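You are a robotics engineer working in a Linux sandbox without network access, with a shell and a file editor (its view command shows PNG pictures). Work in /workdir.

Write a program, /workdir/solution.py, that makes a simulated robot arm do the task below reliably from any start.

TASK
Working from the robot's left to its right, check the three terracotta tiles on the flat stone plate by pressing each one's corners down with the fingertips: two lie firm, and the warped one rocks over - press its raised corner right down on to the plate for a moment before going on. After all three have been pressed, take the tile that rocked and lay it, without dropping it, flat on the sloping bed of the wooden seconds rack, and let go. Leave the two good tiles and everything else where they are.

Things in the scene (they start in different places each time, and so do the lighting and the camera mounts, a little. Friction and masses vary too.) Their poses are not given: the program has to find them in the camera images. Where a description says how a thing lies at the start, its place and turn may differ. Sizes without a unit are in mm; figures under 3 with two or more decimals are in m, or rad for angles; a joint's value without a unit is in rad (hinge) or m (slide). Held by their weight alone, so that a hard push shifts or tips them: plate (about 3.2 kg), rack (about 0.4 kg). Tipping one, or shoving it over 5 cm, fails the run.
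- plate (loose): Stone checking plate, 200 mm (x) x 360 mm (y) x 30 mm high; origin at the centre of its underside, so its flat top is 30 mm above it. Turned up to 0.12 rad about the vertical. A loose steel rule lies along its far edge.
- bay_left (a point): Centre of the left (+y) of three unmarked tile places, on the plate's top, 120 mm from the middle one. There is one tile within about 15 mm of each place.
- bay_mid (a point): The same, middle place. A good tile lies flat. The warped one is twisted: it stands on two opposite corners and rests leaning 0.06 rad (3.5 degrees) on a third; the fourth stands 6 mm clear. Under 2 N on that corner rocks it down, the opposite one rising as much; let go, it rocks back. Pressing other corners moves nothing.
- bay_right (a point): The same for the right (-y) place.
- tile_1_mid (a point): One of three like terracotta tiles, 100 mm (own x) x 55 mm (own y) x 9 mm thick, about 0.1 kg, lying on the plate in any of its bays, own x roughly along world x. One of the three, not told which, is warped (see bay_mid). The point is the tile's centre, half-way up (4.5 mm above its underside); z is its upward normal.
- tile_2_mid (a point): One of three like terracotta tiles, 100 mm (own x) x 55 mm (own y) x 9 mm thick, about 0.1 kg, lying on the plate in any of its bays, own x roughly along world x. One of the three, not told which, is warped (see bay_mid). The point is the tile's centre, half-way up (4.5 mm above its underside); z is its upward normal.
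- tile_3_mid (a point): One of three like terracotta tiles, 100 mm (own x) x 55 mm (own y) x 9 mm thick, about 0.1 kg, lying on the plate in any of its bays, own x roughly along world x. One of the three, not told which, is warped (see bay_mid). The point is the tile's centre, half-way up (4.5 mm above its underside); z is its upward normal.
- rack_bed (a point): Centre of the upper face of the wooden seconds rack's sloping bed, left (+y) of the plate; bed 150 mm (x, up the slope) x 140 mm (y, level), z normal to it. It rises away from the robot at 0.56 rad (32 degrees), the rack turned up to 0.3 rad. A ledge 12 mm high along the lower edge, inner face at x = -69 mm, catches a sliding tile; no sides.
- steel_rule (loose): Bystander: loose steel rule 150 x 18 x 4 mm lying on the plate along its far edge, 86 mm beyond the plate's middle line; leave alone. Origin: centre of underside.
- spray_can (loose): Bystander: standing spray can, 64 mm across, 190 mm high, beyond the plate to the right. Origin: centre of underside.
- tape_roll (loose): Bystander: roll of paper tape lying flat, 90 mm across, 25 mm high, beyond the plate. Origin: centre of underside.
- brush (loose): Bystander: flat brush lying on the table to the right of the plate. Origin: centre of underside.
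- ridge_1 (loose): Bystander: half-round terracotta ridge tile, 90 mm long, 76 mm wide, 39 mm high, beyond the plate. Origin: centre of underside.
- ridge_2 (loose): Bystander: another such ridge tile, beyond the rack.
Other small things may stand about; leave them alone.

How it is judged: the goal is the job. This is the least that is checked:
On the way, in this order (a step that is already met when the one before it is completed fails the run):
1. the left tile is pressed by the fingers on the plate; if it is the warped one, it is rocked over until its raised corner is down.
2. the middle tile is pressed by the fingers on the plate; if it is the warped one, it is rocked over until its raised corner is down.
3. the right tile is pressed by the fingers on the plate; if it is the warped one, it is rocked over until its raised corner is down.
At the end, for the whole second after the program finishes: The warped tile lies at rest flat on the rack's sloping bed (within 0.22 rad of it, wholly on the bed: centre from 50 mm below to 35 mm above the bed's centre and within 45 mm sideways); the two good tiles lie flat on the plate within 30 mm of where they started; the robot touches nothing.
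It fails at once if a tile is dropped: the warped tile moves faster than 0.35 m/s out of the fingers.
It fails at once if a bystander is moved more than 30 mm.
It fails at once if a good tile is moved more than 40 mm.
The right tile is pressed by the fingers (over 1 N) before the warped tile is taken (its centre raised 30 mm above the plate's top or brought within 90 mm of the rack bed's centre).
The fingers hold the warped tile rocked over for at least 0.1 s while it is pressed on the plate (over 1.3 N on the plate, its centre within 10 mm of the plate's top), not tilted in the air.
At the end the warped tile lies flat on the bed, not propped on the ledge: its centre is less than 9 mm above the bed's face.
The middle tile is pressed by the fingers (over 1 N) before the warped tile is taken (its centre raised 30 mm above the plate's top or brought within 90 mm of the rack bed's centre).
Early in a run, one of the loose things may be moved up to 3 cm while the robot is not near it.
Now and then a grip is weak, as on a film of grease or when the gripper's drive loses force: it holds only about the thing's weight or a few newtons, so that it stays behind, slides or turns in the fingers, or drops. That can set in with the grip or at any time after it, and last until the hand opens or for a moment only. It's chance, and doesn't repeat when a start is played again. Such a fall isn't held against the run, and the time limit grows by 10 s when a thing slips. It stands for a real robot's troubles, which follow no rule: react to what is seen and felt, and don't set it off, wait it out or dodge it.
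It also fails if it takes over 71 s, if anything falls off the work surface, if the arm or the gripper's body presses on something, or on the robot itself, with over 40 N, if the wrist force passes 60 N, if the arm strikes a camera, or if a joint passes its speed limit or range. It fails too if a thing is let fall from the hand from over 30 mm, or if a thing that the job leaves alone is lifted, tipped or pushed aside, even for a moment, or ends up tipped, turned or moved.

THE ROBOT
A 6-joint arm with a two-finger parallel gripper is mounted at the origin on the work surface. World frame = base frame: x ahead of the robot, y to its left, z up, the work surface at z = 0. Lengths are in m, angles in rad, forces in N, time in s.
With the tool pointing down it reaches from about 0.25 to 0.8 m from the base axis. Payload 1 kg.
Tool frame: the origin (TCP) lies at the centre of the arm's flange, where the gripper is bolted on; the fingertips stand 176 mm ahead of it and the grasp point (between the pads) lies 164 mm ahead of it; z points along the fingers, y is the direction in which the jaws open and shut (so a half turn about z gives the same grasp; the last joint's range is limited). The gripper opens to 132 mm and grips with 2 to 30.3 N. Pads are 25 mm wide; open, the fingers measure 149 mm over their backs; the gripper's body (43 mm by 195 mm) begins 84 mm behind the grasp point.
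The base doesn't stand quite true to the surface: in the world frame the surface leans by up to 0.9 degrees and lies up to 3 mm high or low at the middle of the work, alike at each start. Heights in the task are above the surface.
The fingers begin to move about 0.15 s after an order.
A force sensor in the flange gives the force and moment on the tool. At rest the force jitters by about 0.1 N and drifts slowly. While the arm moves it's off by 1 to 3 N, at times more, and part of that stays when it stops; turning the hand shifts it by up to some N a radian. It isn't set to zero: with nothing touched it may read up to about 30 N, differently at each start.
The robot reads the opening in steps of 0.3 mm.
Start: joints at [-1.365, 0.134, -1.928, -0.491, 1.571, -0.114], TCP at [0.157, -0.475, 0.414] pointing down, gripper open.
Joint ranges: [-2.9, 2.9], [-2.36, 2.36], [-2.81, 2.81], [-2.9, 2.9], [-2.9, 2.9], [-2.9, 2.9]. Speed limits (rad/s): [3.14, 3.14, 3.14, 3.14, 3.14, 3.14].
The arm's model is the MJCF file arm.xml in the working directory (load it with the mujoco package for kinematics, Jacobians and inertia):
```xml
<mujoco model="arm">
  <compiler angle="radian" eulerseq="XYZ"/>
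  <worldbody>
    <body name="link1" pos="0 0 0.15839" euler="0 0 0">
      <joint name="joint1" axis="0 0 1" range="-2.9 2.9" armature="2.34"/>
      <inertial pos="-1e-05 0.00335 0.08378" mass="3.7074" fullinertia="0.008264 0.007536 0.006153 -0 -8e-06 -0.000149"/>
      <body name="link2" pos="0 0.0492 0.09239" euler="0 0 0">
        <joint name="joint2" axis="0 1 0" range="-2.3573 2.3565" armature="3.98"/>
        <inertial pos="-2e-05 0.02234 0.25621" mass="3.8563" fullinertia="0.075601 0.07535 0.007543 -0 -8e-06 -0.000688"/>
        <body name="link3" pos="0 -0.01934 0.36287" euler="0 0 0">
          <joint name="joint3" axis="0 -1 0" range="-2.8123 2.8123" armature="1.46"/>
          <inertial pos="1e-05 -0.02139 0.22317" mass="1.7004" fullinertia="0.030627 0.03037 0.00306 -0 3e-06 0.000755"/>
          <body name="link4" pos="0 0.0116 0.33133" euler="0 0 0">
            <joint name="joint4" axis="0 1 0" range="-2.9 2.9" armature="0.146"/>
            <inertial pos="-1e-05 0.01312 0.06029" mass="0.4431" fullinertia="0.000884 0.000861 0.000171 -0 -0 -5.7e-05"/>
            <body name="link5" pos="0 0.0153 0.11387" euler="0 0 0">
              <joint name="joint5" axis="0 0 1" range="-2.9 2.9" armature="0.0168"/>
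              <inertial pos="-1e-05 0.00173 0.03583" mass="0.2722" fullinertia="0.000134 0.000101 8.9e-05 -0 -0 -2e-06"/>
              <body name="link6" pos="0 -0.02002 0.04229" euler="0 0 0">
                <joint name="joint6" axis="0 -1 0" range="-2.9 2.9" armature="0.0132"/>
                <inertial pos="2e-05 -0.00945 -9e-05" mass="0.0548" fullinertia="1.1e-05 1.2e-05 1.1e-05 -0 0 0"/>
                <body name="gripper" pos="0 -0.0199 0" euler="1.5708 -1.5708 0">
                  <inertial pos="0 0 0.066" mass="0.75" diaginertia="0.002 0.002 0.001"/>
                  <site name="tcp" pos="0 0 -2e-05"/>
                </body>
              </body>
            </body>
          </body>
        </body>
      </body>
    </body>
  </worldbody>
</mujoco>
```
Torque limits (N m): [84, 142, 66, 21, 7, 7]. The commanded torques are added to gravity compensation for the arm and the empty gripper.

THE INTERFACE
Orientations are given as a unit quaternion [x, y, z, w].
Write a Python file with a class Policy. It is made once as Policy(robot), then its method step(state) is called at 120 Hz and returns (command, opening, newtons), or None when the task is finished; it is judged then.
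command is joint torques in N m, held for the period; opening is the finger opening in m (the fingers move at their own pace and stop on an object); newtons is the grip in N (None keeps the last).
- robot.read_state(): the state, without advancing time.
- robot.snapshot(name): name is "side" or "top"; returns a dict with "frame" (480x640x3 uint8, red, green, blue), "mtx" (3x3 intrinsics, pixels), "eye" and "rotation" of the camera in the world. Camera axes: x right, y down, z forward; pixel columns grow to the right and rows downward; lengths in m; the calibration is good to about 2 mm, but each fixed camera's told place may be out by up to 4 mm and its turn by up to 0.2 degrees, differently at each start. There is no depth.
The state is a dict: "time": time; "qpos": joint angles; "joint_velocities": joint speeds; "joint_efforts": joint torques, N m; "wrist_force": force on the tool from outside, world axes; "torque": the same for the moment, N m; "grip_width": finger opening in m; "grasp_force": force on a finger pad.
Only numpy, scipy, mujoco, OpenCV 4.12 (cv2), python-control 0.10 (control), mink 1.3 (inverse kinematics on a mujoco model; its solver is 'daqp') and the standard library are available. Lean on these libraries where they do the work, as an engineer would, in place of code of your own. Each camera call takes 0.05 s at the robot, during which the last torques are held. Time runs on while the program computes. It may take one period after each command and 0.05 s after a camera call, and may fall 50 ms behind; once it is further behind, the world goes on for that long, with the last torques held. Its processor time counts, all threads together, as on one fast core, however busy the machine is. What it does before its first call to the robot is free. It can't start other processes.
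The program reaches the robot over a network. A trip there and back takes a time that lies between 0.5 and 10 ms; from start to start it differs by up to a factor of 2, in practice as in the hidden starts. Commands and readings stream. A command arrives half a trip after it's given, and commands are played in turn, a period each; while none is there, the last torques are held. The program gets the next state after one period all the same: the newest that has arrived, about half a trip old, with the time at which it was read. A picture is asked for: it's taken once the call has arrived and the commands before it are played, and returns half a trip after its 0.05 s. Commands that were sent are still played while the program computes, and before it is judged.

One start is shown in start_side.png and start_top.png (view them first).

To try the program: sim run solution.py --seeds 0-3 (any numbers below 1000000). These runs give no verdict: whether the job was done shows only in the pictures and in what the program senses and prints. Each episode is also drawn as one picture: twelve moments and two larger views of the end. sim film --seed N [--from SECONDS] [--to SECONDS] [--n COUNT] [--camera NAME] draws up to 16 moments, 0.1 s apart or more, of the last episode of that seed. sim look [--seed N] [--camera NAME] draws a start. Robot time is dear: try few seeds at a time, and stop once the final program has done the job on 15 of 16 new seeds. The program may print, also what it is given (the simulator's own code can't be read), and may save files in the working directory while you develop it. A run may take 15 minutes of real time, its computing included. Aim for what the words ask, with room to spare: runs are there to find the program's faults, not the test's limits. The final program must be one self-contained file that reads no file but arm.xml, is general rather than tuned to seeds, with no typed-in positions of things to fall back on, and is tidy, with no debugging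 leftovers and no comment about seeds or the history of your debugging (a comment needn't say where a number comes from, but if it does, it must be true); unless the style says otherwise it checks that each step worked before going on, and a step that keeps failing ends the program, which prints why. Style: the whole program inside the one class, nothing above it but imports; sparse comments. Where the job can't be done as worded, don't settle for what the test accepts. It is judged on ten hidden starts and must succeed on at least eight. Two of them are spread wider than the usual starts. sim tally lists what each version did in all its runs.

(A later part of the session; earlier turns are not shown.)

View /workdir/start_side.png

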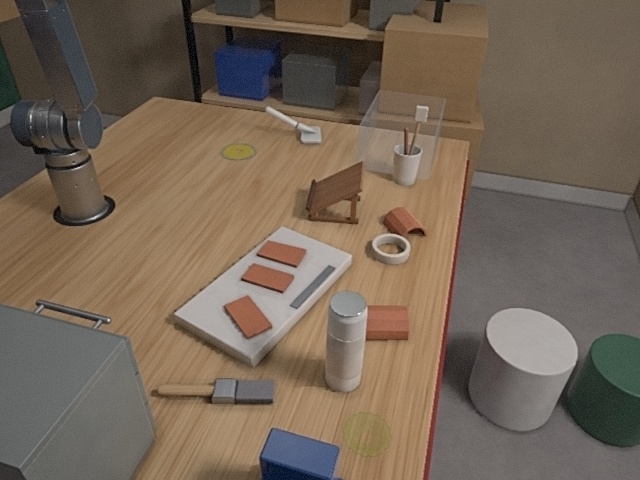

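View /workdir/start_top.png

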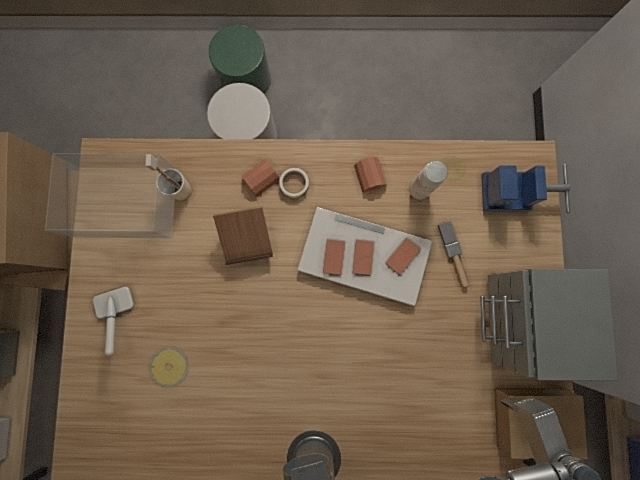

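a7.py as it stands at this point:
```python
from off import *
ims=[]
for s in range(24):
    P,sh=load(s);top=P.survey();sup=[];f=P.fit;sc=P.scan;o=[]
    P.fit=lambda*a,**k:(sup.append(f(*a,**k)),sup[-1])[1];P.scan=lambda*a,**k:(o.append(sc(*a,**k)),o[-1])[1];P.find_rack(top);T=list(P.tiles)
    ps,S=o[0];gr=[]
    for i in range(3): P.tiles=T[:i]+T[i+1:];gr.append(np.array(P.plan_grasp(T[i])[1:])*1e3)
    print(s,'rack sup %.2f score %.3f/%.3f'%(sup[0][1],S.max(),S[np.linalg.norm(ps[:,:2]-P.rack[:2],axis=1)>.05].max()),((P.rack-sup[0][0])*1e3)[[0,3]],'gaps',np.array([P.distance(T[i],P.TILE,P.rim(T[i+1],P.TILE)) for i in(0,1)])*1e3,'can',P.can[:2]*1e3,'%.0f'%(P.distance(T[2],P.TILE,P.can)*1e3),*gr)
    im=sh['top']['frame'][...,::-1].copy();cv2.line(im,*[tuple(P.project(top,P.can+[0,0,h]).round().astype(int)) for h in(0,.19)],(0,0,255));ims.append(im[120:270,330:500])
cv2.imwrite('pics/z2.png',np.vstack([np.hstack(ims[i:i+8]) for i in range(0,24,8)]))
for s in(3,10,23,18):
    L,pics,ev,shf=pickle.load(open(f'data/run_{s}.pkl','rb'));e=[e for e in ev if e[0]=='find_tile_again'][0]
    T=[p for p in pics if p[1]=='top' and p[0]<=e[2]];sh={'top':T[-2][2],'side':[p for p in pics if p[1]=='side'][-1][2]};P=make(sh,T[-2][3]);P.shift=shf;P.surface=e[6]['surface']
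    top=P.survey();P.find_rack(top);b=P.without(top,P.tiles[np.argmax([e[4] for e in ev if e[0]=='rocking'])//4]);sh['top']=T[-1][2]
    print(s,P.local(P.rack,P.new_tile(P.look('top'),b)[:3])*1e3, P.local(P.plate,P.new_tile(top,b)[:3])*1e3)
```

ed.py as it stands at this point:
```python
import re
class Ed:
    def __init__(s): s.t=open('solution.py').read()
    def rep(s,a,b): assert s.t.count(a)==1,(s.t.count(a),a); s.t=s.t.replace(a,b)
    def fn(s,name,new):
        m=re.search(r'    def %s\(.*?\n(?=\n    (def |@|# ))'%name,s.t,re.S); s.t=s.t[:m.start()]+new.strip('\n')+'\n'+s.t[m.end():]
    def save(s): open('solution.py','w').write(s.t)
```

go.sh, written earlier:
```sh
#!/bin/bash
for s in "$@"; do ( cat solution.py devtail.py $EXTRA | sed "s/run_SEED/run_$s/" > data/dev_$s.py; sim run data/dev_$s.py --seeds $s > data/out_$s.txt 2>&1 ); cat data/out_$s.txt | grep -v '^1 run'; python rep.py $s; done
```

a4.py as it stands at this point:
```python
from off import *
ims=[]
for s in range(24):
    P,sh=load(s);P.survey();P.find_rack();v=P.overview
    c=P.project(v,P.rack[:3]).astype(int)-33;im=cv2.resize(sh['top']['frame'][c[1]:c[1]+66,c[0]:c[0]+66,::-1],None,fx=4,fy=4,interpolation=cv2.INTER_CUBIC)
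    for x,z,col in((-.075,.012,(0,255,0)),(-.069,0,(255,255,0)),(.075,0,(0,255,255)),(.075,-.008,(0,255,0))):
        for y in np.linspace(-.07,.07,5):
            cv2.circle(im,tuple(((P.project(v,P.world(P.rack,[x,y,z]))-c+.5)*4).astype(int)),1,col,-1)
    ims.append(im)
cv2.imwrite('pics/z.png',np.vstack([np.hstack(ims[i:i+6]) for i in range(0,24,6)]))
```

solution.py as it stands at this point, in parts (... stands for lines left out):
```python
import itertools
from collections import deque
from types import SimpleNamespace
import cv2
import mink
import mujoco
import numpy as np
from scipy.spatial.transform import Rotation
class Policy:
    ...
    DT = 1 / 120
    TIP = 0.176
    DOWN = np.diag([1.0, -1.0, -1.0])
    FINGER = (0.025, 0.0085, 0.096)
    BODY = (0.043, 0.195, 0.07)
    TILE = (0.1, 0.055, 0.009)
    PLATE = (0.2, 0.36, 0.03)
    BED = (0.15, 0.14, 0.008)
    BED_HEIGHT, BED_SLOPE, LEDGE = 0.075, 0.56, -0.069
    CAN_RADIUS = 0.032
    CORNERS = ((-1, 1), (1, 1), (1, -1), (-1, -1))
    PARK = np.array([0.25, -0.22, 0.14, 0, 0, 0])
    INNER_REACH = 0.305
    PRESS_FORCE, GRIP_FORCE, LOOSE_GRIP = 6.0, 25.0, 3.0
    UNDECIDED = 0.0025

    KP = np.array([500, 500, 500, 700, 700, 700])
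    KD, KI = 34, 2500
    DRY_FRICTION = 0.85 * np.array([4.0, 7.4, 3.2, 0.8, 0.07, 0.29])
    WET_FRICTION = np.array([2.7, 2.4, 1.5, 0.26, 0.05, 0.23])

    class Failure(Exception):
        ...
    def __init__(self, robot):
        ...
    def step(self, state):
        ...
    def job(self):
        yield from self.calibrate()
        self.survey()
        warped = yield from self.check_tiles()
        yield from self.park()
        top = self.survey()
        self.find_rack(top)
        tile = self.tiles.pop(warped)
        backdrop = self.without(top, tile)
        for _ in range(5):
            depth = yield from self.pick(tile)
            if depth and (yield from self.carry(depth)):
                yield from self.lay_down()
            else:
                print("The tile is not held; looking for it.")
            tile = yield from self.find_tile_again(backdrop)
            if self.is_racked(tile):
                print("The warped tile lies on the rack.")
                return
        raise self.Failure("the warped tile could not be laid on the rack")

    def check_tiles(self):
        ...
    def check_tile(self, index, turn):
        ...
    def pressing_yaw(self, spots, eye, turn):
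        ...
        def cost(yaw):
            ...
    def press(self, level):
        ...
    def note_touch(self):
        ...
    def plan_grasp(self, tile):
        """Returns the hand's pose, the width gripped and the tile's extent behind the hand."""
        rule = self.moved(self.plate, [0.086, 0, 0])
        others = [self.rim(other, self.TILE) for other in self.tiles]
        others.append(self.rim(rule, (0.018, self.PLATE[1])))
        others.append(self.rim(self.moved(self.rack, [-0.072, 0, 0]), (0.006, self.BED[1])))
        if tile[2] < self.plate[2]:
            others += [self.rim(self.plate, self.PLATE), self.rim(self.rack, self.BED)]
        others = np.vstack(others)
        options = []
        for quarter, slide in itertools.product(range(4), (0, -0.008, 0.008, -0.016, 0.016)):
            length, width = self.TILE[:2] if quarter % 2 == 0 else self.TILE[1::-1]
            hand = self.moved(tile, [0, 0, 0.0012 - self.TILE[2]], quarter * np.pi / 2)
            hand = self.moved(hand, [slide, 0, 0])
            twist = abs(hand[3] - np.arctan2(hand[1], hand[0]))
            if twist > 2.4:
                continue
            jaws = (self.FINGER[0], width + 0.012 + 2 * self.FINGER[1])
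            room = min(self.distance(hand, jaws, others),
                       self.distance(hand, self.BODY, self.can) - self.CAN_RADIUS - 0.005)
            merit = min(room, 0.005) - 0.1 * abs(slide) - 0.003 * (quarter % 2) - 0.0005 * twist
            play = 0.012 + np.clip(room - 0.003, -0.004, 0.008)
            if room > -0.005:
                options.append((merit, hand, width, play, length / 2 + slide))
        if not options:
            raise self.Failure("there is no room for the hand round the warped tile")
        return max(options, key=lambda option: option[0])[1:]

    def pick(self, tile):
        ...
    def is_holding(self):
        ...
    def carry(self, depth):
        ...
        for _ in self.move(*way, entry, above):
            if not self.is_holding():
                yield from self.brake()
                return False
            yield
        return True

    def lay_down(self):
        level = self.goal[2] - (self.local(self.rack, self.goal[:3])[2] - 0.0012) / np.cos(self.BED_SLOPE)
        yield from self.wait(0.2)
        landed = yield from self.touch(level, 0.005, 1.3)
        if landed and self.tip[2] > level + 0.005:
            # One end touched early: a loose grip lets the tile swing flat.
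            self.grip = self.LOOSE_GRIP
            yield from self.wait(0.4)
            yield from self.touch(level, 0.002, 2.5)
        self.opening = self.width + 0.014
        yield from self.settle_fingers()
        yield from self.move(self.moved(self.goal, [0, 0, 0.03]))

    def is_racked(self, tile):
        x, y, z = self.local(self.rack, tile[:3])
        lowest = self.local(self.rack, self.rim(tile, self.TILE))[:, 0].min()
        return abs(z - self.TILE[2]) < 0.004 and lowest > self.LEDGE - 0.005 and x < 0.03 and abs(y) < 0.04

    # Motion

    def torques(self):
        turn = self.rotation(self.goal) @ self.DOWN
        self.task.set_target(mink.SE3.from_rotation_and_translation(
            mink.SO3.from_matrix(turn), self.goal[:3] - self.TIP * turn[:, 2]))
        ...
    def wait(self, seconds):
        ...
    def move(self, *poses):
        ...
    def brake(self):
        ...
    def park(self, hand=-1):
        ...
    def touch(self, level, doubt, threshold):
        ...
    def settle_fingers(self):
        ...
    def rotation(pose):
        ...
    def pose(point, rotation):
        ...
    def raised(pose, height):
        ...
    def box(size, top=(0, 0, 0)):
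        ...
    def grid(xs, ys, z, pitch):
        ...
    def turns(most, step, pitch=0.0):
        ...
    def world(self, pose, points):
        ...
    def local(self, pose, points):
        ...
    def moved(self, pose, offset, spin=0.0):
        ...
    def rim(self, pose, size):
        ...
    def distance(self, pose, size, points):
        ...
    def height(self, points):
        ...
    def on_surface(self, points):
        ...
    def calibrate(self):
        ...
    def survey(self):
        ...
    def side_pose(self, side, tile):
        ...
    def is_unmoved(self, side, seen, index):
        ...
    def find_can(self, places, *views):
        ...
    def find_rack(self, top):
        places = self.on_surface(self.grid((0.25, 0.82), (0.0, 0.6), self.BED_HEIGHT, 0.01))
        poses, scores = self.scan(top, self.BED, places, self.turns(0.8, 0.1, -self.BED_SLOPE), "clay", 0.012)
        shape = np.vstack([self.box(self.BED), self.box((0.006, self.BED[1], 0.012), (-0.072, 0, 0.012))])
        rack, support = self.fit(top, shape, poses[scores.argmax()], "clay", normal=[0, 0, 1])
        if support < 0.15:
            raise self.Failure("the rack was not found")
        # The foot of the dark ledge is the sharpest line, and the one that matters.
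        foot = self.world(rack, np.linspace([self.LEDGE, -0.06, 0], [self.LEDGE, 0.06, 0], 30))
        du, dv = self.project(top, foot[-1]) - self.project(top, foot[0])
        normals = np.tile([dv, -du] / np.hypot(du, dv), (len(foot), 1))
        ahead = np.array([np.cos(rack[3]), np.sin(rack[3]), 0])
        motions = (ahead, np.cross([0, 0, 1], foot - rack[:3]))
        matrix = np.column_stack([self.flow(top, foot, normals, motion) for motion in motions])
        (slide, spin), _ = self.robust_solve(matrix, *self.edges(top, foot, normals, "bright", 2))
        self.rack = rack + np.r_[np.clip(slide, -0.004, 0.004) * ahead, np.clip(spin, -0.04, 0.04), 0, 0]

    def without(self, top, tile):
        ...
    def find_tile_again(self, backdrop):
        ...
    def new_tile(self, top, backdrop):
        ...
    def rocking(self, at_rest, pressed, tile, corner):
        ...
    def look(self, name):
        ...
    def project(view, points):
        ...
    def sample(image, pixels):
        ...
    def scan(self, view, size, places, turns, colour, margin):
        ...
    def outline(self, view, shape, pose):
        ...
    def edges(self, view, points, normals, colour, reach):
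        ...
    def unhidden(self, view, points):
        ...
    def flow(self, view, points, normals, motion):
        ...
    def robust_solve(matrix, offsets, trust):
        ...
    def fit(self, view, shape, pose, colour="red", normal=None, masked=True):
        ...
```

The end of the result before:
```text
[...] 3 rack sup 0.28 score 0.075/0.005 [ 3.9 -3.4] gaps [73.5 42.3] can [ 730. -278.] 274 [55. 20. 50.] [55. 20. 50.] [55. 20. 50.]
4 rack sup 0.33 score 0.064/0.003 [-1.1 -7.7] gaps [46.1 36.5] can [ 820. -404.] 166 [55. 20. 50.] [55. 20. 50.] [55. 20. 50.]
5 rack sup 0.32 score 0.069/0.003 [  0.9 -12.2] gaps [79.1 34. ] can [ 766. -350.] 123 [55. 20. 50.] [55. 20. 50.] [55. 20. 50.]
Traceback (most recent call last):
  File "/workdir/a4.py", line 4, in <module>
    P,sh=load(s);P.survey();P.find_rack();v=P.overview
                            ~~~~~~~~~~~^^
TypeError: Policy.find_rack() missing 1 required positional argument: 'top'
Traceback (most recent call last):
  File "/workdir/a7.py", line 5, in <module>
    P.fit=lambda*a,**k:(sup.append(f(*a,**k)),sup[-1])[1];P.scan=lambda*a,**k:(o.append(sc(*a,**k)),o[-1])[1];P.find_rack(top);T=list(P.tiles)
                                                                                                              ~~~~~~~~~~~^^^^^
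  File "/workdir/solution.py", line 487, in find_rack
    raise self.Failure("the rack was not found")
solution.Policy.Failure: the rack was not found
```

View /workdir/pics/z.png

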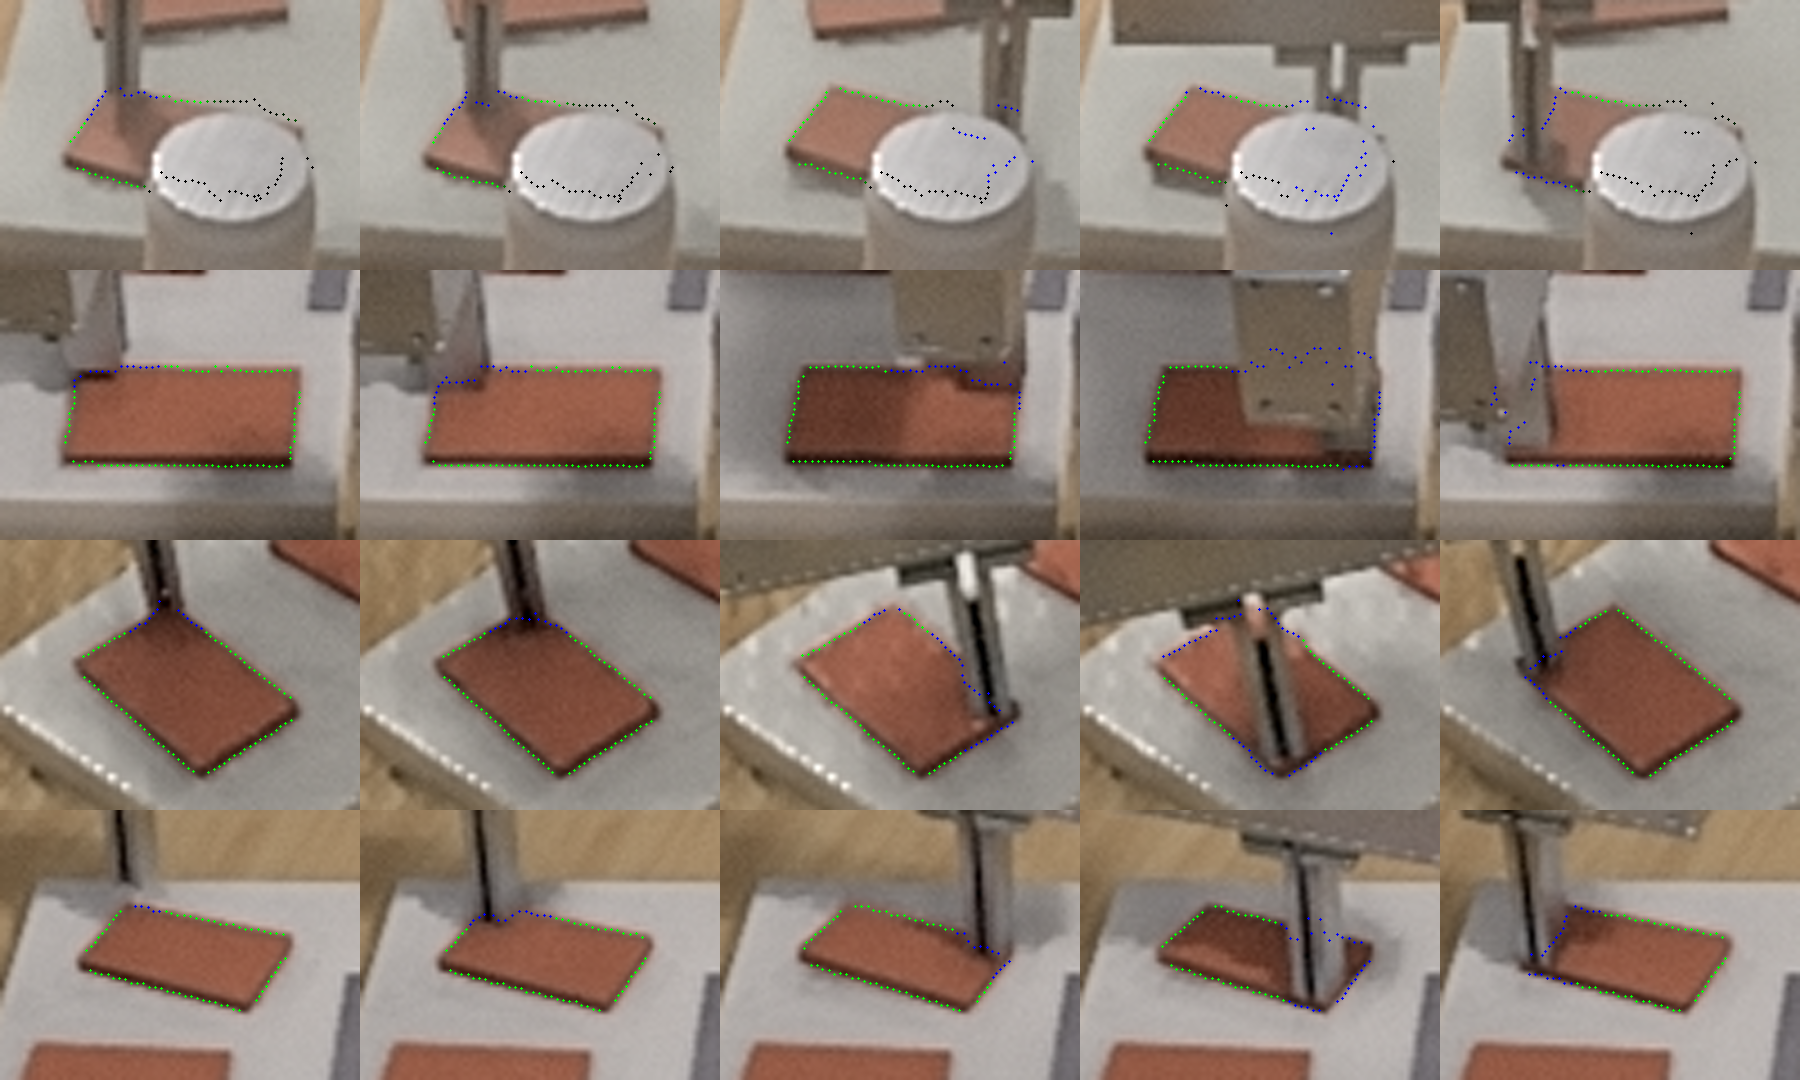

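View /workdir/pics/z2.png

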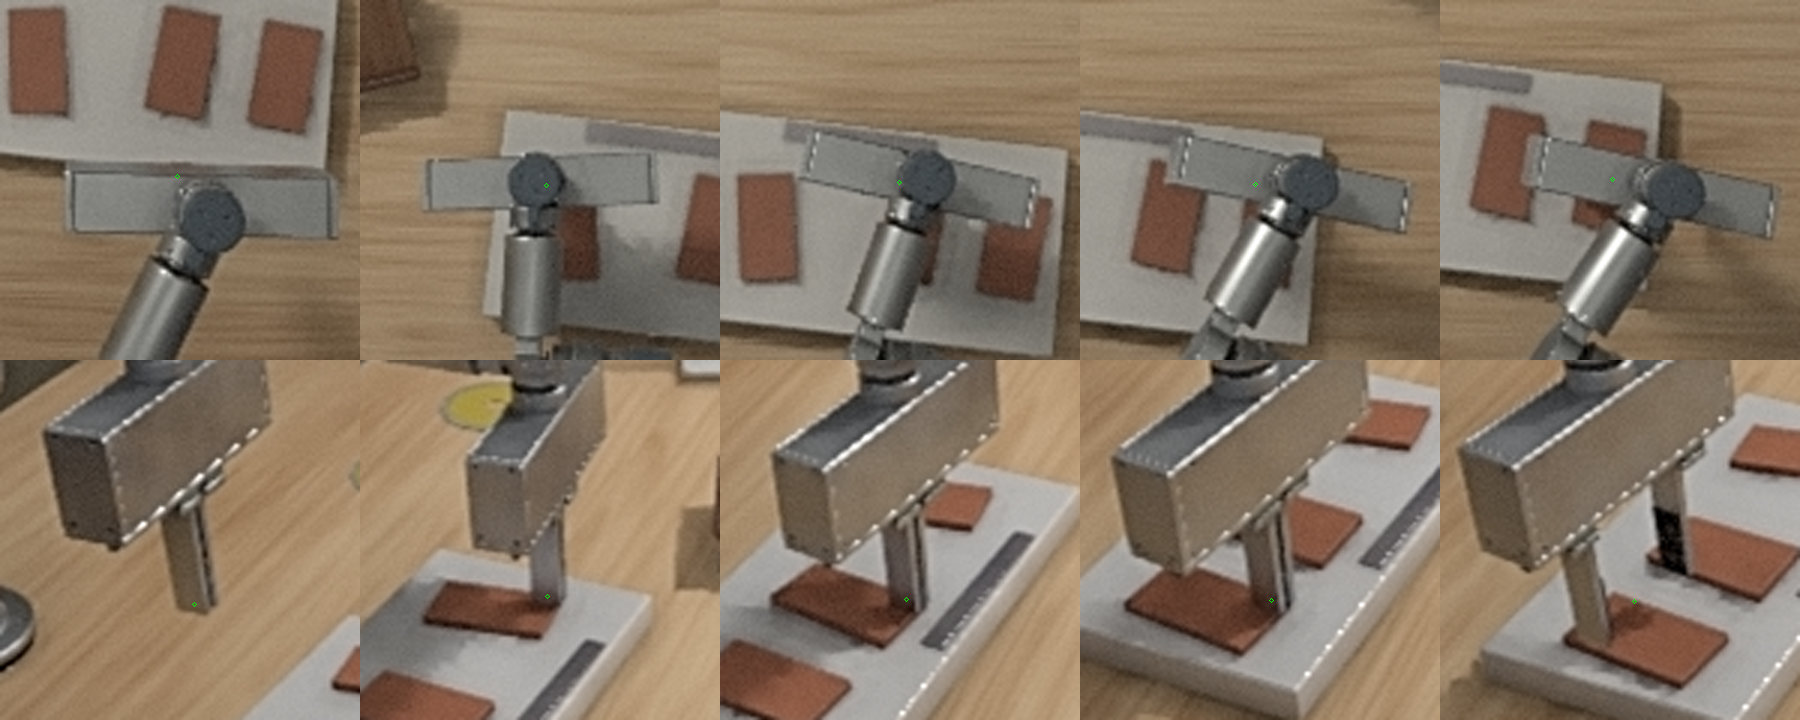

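```bash
cd /workdir; sed -i 's/-self.BED_SLOPE), "clay", 0.012/-self.BED_SLOPE), "red", 0.012/; s/poses\[scores.argmax()\], "clay", normal/poses[scores.argmax()], normal/' solution.py; sed -i 's/P.survey();P.find_rack();v=P.overview/v=P.survey();P.find_rack(v)/' a4.py; python a4.py && python a7.py; wc -l solution.py
```

```text
0 rack sup 0.56 score 0.062/0.007 [ -0.9 -14.6] gaps [80.9 28.1] can [ 802. -332.] 171 [55. 20. 50.] [55. 20. 50.] [55. 20. 50.]
1 rack sup 0.59 score 0.096/0.005 [ -2.3 -12.3] gaps [73.1 36.6] can [ 790. -368.] 114 [55. 20. 50.] [55. 20. 50.] [55. 20. 50.]
2 rack sup 0.63 score 0.080/0.012 [ 1.3 15.9] gaps [37.1 51.9] can [ 760. -302.] 170 [55. 20. 50.] [55. 20. 50.] [55. 20. 50.]
3 rack sup 0.63 score 0.100/0.004 [ 3.9 -1.8] gaps [73.5 42.3] can [ 730. -278.] 274 [55. 20. 50.] [55. 20. 50.] [55. 20. 50.]
4 rack sup 0.49 score 0.043/0.007 [-2.5 -8. ] gaps [46.1 36.5] can [ 820. -404.] 166 [55. 20. 50.] [55. 20. 50.] [55. 20. 50.]
5 rack sup 0.62 score 0.094/0.004 [  0.3 -22.3] gaps [79.1 34. ] can [ 766. -350.] 123 [55. 20. 50.] [55. 20. 50.] [55. 20. 50.]
6 rack sup 0.50 score 0.066/0.006 [-2.3  2.4] gaps [56.7 47.6] can [ 766. -332.] 191 [55. 20. 50.] [55. 20. 50.] [55. 20. 50.]
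7 rack sup 0.66 score 0.083/0.006 [ -3.2 -25.2] gaps [56.9 39.1] can [ 868. -380.] 314 [55. 20. 50.] [55. 20. 50.] [55. 20. 50.]
8 rack sup 0.60 score 0.054/0.009 [-3.   1.6] gaps [60.8 63.5] can [ 724. -284.] 151 [55. 20. 50.] [55. 20. 50.] [55. 20. 50.]
9 rack sup 0.49 score 0.059/0.009 [ 0.6 -1.2] gaps [48.2 64.6] can [ 724. -326.] 204 [55. 20. 50.] [55. 20. 50.] [55. 20. 50.]
10 rack sup 0.57 score 0.054/0.010 [-1.3 -4.5] gaps [53.9 43.4] can [ 724. -308.] 135 [55. 20. 50.] [55. 20. 50.] [55. 20. 50.]
11 rack sup 0.43 score 0.027/0.006 [-1.9 -7.8] gaps [37.1 95.9] can [ 736. -392.] 198 [55. 20. 50.] [55. 20. 50.] [55. 20. 50.]
12 rack sup 0.48 score 0.088/0.007 [0.6 5.6] gaps [52.  69.6] can [ 736. -320.] 208 [55. 20. 50.] [55. 20. 50.] [55. 20. 50.]
13 rack sup 0.52 score 0.077/0.004 [  1.1 -15. ] gaps [30.7 61.9] can [ 748. -302.] 201 [55. 20. 50.] [55. 20. 50.] [55. 20. 50.]
14 rack sup 0.49 score 0.073/0.014 [ 4.  20.1] gaps [59.4 75.6] can [ 748. -260.] 201 [55. 20. 50.] [55. 20. 50.] [55. 20. 50.]
15 rack sup 0.41 score 0.078/0.006 [1.5 4.6] gaps [51.5 34.9] can [ 748. -302.] 147 [55. 20. 50.] [55. 20. 50.] [55. 20. 50.]
16 rack sup 0.60 score 0.110/0.020 [ 0.2 17.9] gaps [28.8 71.5] can [ 712. -326.] 156 [55. 20. 50.] [55. 20. 50.] [55. 20. 50.]
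17 rack sup 0.51 score 0.056/0.004 [ 1.4 -8. ] gaps [55.3 29.6] can [ 766. -266.] 234 [55. 20. 50.] [55. 20. 50.] [55. 20. 50.]
18 rack sup 0.39 score 0.035/0.016 [-2.6 -3.2] gaps [63.8 55.5] can [ 748. -272.] 255 [55. 20. 50.] [55. 20. 50.] [55. 20. 50.]
19 rack sup 0.38 score 0.058/0.016 [-0.2 -2.9] gaps [56.4 39.2] can [ 766. -308.] 174 [55. 20. 50.] [55. 20. 50.] [55. 20. 50.]
20 rack sup 0.59 score 0.066/0.008 [-2.9 -6.2] gaps [74.6 47.2] can [ 766. -332.] 200 [55. 20. 50.] [55. 20. 50.] [55. 20. 50.]
21 rack sup 0.39 score 0.073/0.008 [  4.  -18.2] gaps [54.6 58.8] can [ 742. -266.] 199 [55. 20. 50.] [55. 20. 50.] [55. 20. 50.]
22 rack sup 0.56 score 0.112/0.021 [ 4.  -3.5] gaps [30.7 69.7] can [ 760. -314.] 195 [55. 20. 50.] [55. 20. 50.] [55. 20. 50.]
23 rack sup 0.55 score 0.092/0.005 [ 2.4 15.8] gaps [38.5 70.8] can [ 706. -326.] 104 [55. 20. 50.] [55. 20. 50.] [55. 20. 50.]
3 [-18.7   3.6   9. ] [  4.8 -35.8   9. ]
10 [-23.3   1.1   9. ] [  -4.5 -128.     9. ]
23 [-21.4   1.7   9. ] [ -7.7 100.5   9. ]
18 [-22.2   0.1   9. ] [-15.1 120.9   9. ]
637 solution.py
```

View /workdir/pics/z.png

View /workdir/pics/z2.png

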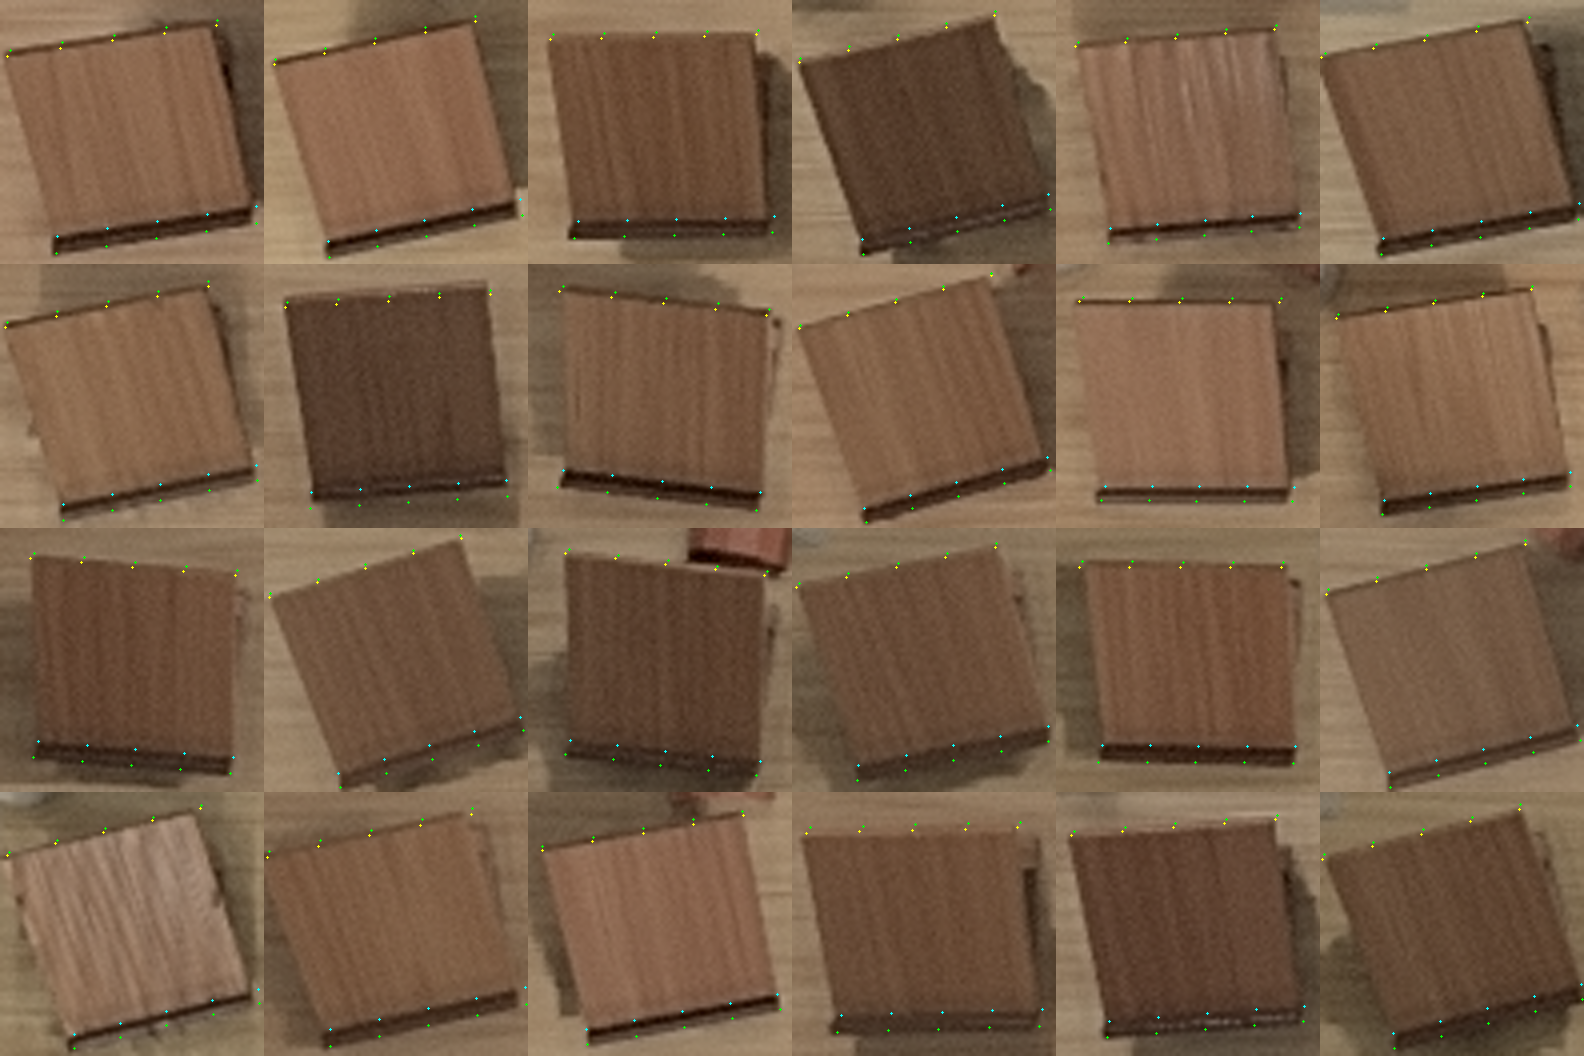

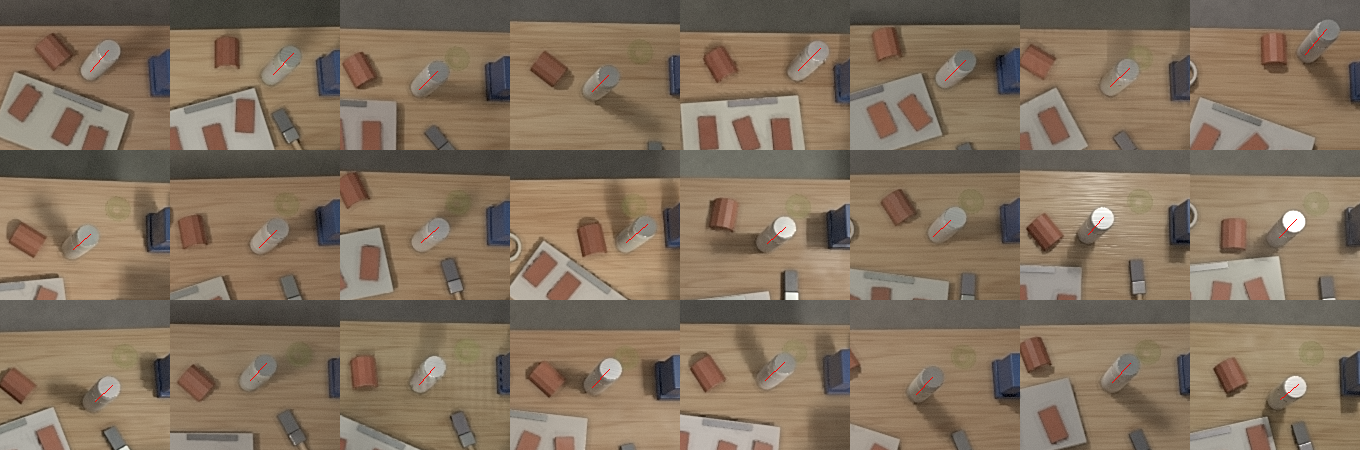

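```bash
cd /workdir; cat > e2.py <<'E'
from ed import Ed
e=Ed()
e.rep("# The foot of the dark ledge is the sharpest line, and the one that matters.","# The dark ledge's foot is the sharpest line, but its shadow can lie farther up the slope.")
e.rep("np.clip(slide, -0.004, 0.004)","np.clip(slide, -0.004, 0.0)")
e.rep('''            if depth and (yield from self.carry(depth)):
                yield from self.lay_down()
''','''            seated = False
            if depth and (yield from self.carry(depth)):
                seated = yield from self.lay_down()
''')
e.rep("if self.is_racked(tile):","if self.is_racked(tile, seated):")
e.fn('lay_down','''
    def lay_down(self):
        """Lowers the tile until it is felt to land, and lets go; True if that was at the bed's level."""
        gap = self.local(self.rack, self.goal[:3])[2] - self.TIP_GAP
        level = self.goal[2] - gap / np.cos(self.BED_SLOPE)
        yield from self.wait(0.2)
        if not (yield from self.touch(level, 0.009, 1.3)):
            raise self.Failure("the rack's bed was not felt where it was seen")
        if self.tip[2] > level + 0.004:
            # One end touched early: a loose grip lets the tile swing flat.
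            self.grip = self.LOOSE_GRIP
            yield from self.wait(0.3)
            yield from self.touch(level, 0.009, 2.0)
        seated = self.is_holding() and self.tip[2] < level + 0.004
        self.opening = self.width + 0.014
        yield from self.settle_fingers()
        yield from self.move(self.moved(self.goal, [0, 0, 0.03]))
        return seated
''')
e.fn('is_racked','''
    def is_racked(self, tile, seated):
        x, y, z = self.local(self.rack, tile[:3])
        overhang = self.LEDGE - self.local(self.rack, self.rim(tile, self.TILE))[:, 0].min()
        off_ledge = overhang < (0.01 if seated else 0.005)
        return off_ledge and abs(z - self.TILE[2]) < 0.004 and x < 0.03 and abs(y) < 0.035
''')
e.rep("0.0012 - self.TILE[2]","self.TIP_GAP - self.TILE[2]")
e.rep("    UNDECIDED =","    TIP_GAP = 0.0012\n    UNDECIDED =")
e.rep("= 0.075, 0.56","= 0.076, 0.56")
e.save()
E
python e2.py; ./go.sh 11 18 0 1 7 19
```

```text
seed 11: ran (46.81 s, 0.42 s of it while the program computed)
  peaks (forces smoothed over 0.04 s; joint_speed as a share of its limit): {'wrist_N': 8.27, 'joint_speed': 0.43}
  printed:
    Rocking seen, left to right (mm): [4.7 0.2 3. ]
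    The warped tile lies on the rack.
seed 11 drawn, picture: /workdir/pics/film_33_11.png
  shift {'top': array([1. , 1.9]), 'side': array([0., 0.])} sup 0.58 rock [-0.1  4.7 -1.4 -0.3 -0.2 -0.1  0.2 -0.5  0.2  0.9  3.  -1.6]
  surveys [2.4, 33.4] tile drift [-0.  -1.1 -1.1] [ 1.1 -1.   0.3] [ 1.1 -2.2 -0.2] can [ 736. -386.] [ 736. -386.] [ 736. -386.]
  grasp [ 653.4 -117.3   28.2  -43.3    0.     0. ] [55. 20. 50.]
   touch 36.7 False dz -0.1
   pick 33.4-37.7 0.05 w 54.7 f 25.0
   carry 37.7-40.6 True w 54.7 f 25.0
   touch 41.6 True dz 1.6
   found [632.9 300.1  71.5   8.  -32.1   0.1] in rack [-21.2   2.4   9. ] rack [655.8 300.9  75.1   8.1 -32.1  -0. ]
seed 18: ran (45.38 s, 0.42 s of it while the program computed)
  peaks (forces smoothed over 0.04 s; joint_speed as a share of its limit): {'wrist_N': 8.62, 'joint_speed': 0.5}
  printed:
    Rocking seen, left to right (mm): [5.3 0.4 0.8]
    The warped tile lies on the rack.
seed 18 drawn, picture: /workdir/pics/film_34_18.png
  shift {'top': array([-0.4, -0.7]), 'side': array([0., 0.])} sup 0.41 rock [-0.1  5.3 -2.1  0.1 -0.1  0.4  0.2 -0.1 -0.1 -0.2  0.8 -0.6]
  surveys [2.4, 32.9] tile drift [-0.3 -1.1 -0.6] [ 0.9 -0.7  0.2] [ 0.7 -1.7 -0.3] can [ 748. -278.] [ 748. -278.] [ 754. -284.]
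  grasp [521.9 -15.7  27.2 -12.6   0.    0. ] [55. 20. 50.]
   touch 35.6 False dz -0.1
   pick 32.9-36.6 0.05 w 54.7 f 25.0
   carry 36.6-38.9 True w 54.7 f 25.0
   touch 40.0 True dz 0.2
   found [619.9 328.5  70.8  15.8 -32.1  -0.3] in rack [-22.2   0.3   9. ] rack [642.8 334.4  74.9  15.3 -32.1   0. ]
seed 0: ran (46.74 s, 0.38 s of it while the program computed)
  peaks (forces smoothed over 0.04 s; joint_speed as a share of its limit): {'wrist_N': 9.1, 'joint_speed': 0.72}
  printed:
    Rocking seen, left to right (mm): [4.3 0.8 2.5]
    The warped tile lies on the rack.
seed 0 drawn, picture: /workdir/pics/film_35_0.png
  shift {'top': array([ 0.1, -1.6]), 'side': array([0., 0.])} sup 0.59 rock [-0.   4.3 -0.  -0.2  0.2 -0.1  0.8 -0.3 -0.2 -0.2  2.5 -0.6]
  surveys [2.4, 33.7] tile drift [ 0.7 -1.3 -0.5] [ 1.4 -1.1  0.1] [ 1.3 -1.7  0.2] can [ 802. -332.] [ 802. -332.] [ 802. -332.]
  grasp [ 694.4 -126.2   28.7  -35.9    0.     0. ] [55. 20. 50.]
   touch 37.0 False dz -0.1
   pick 33.7-38.0 0.05 w 54.7 f 25.0
   carry 38.0-40.9 True w 54.7 f 25.0
   touch 42.0 True dz 0.2
   found [436.5 231.7  68.3   9.6 -32.1  -0.7] in rack [-22.2   0.8   9. ] rack [460.  234.4  72.4   8.3 -32.1   0. ]
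seed 1: ran (46.15 s, 0.41 s of it while the program computed)
  peaks (forces smoothed over 0.04 s; joint_speed as a share of its limit): {'wrist_N': 8.05, 'joint_speed': 0.56}
  printed:
    Rocking seen, left to right (mm): [0.  0.2 5.1]
    The warped tile lies on the rack.
seed 1 drawn, picture: /workdir/pics/film_36_1.png
  shift {'top': array([-2.5,  0.8]), 'side': array([0., 0.])} sup 0.49 rock [-0.  -0.  -0.   0.  -0.1 -0.2  0.2  0.1  0.1  5.1 -0.8 -0.9]
  surveys [2.4, 33.5] tile drift [ 0.8 -0.4  0.3] [ 1.4 -0.7  0.2] [ 0.7 -2.4 -0.6] can [ 796. -380.] [ 796. -380.] [ 796. -374.]
  grasp [ 657.4 -273.2   27.5   -6.6    0.     0. ] [55. 20. 50.]
   touch 36.3 False dz -0.1
   pick 33.5-37.3 0.05 w 54.7 f 25.0
   carry 37.3-40.3 True w 54.7 f 25.0
   touch 41.5 True dz -0.6
   found [499.5 164.   69.   11.5 -32.1  -0.4] in rack [-22.3  -1.6   9. ] rack [522.5 169.9  73.2  10.7 -32.1   0. ]
seed 7: ran (46.18 s, 0.42 s of it while the program computed)
  peaks (forces smoothed over 0.04 s; joint_speed as a share of its limit): {'wrist_N': 8.49, 'joint_speed': 0.72}
  printed:
    Rocking seen, left to right (mm): [ 0.4  5.6 -0.1]
    The warped tile lies on the rack.
seed 7 drawn, picture: /workdir/pics/film_37_7.png
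  shift {'top': array([0.6, 0.8]), 'side': array([0., 0.])} sup 0.58 rock [-0.1  0.4 -0.9 -0.4 -0.4  5.6 -2.1 -0.  -0.1 -0.2 -0.3 -0.2]
  surveys [2.4, 33.3] tile drift [ 1.2 -0.5  0. ] [ 0.1 -1.1 -0.8] [ 1.5 -1.8 -0.5] can [ 868. -380.] [ 868. -380.] [ 868. -380.]
  grasp [ 560.1 -201.5   26.8  -48.1    0.     0. ] [55. 20. 50.]
   touch 36.4 False dz -0.1
   pick 33.3-37.4 0.05 w 54.7 f 25.0
   carry 37.4-40.3 True w 54.7 f 25.0
   touch 41.6 True dz -1.6
   found [508.8 133.6  72.8   6.2 -32.1  -1.4] in rack [-14.9   0.2   9. ] rack [526.1 134.6  73.    3.6 -32.1  -0. ]
seed 19: ran (47.16 s, 0.39 s of it while the program computed)
  peaks (forces smoothed over 0.04 s; joint_speed as a share of its limit): {'wrist_N': 8.05, 'joint_speed': 0.57}
  printed:
    Rocking seen, left to right (mm): [ 0.2 -0.1  4.6]
    The warped tile lies on the rack.
seed 19 drawn, picture: /workdir/pics/film_38_19.png
  shift {'top': array([-0. , -1.4]), 'side': array([0., 0.])} sup 0.55 rock [ 0.   0.2  0.1 -0.2 -0.1 -0.3 -0.4 -0.2  0.1  4.6 -0.9  0.2]
  surveys [2.4, 33.5] tile drift [0.9 0.  0.2] [ 1.  -0.6 -0.7] [ 1.3 -1.9 -0.1] can [ 766. -314.] [ 766. -314.] [ 766. -314.]
  grasp [ 553.4 -213.2   26.5    2.2    0.     0. ] [55. 20. 50.]
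   touch 36.1 False dz -0.1
   pick 33.5-38.0 0.05 w 54.7 f 25.0
   carry 38.0-40.9 True w 54.7 f 25.0
   touch 42.2 True dz -1.3
   found [420.8 311.3  68.8  13.4 -32.1  -0.6] in rack [-22.5   4.5   9. ] rack [445.1 311.9  73.2  12.2 -32.1   0. ]
```

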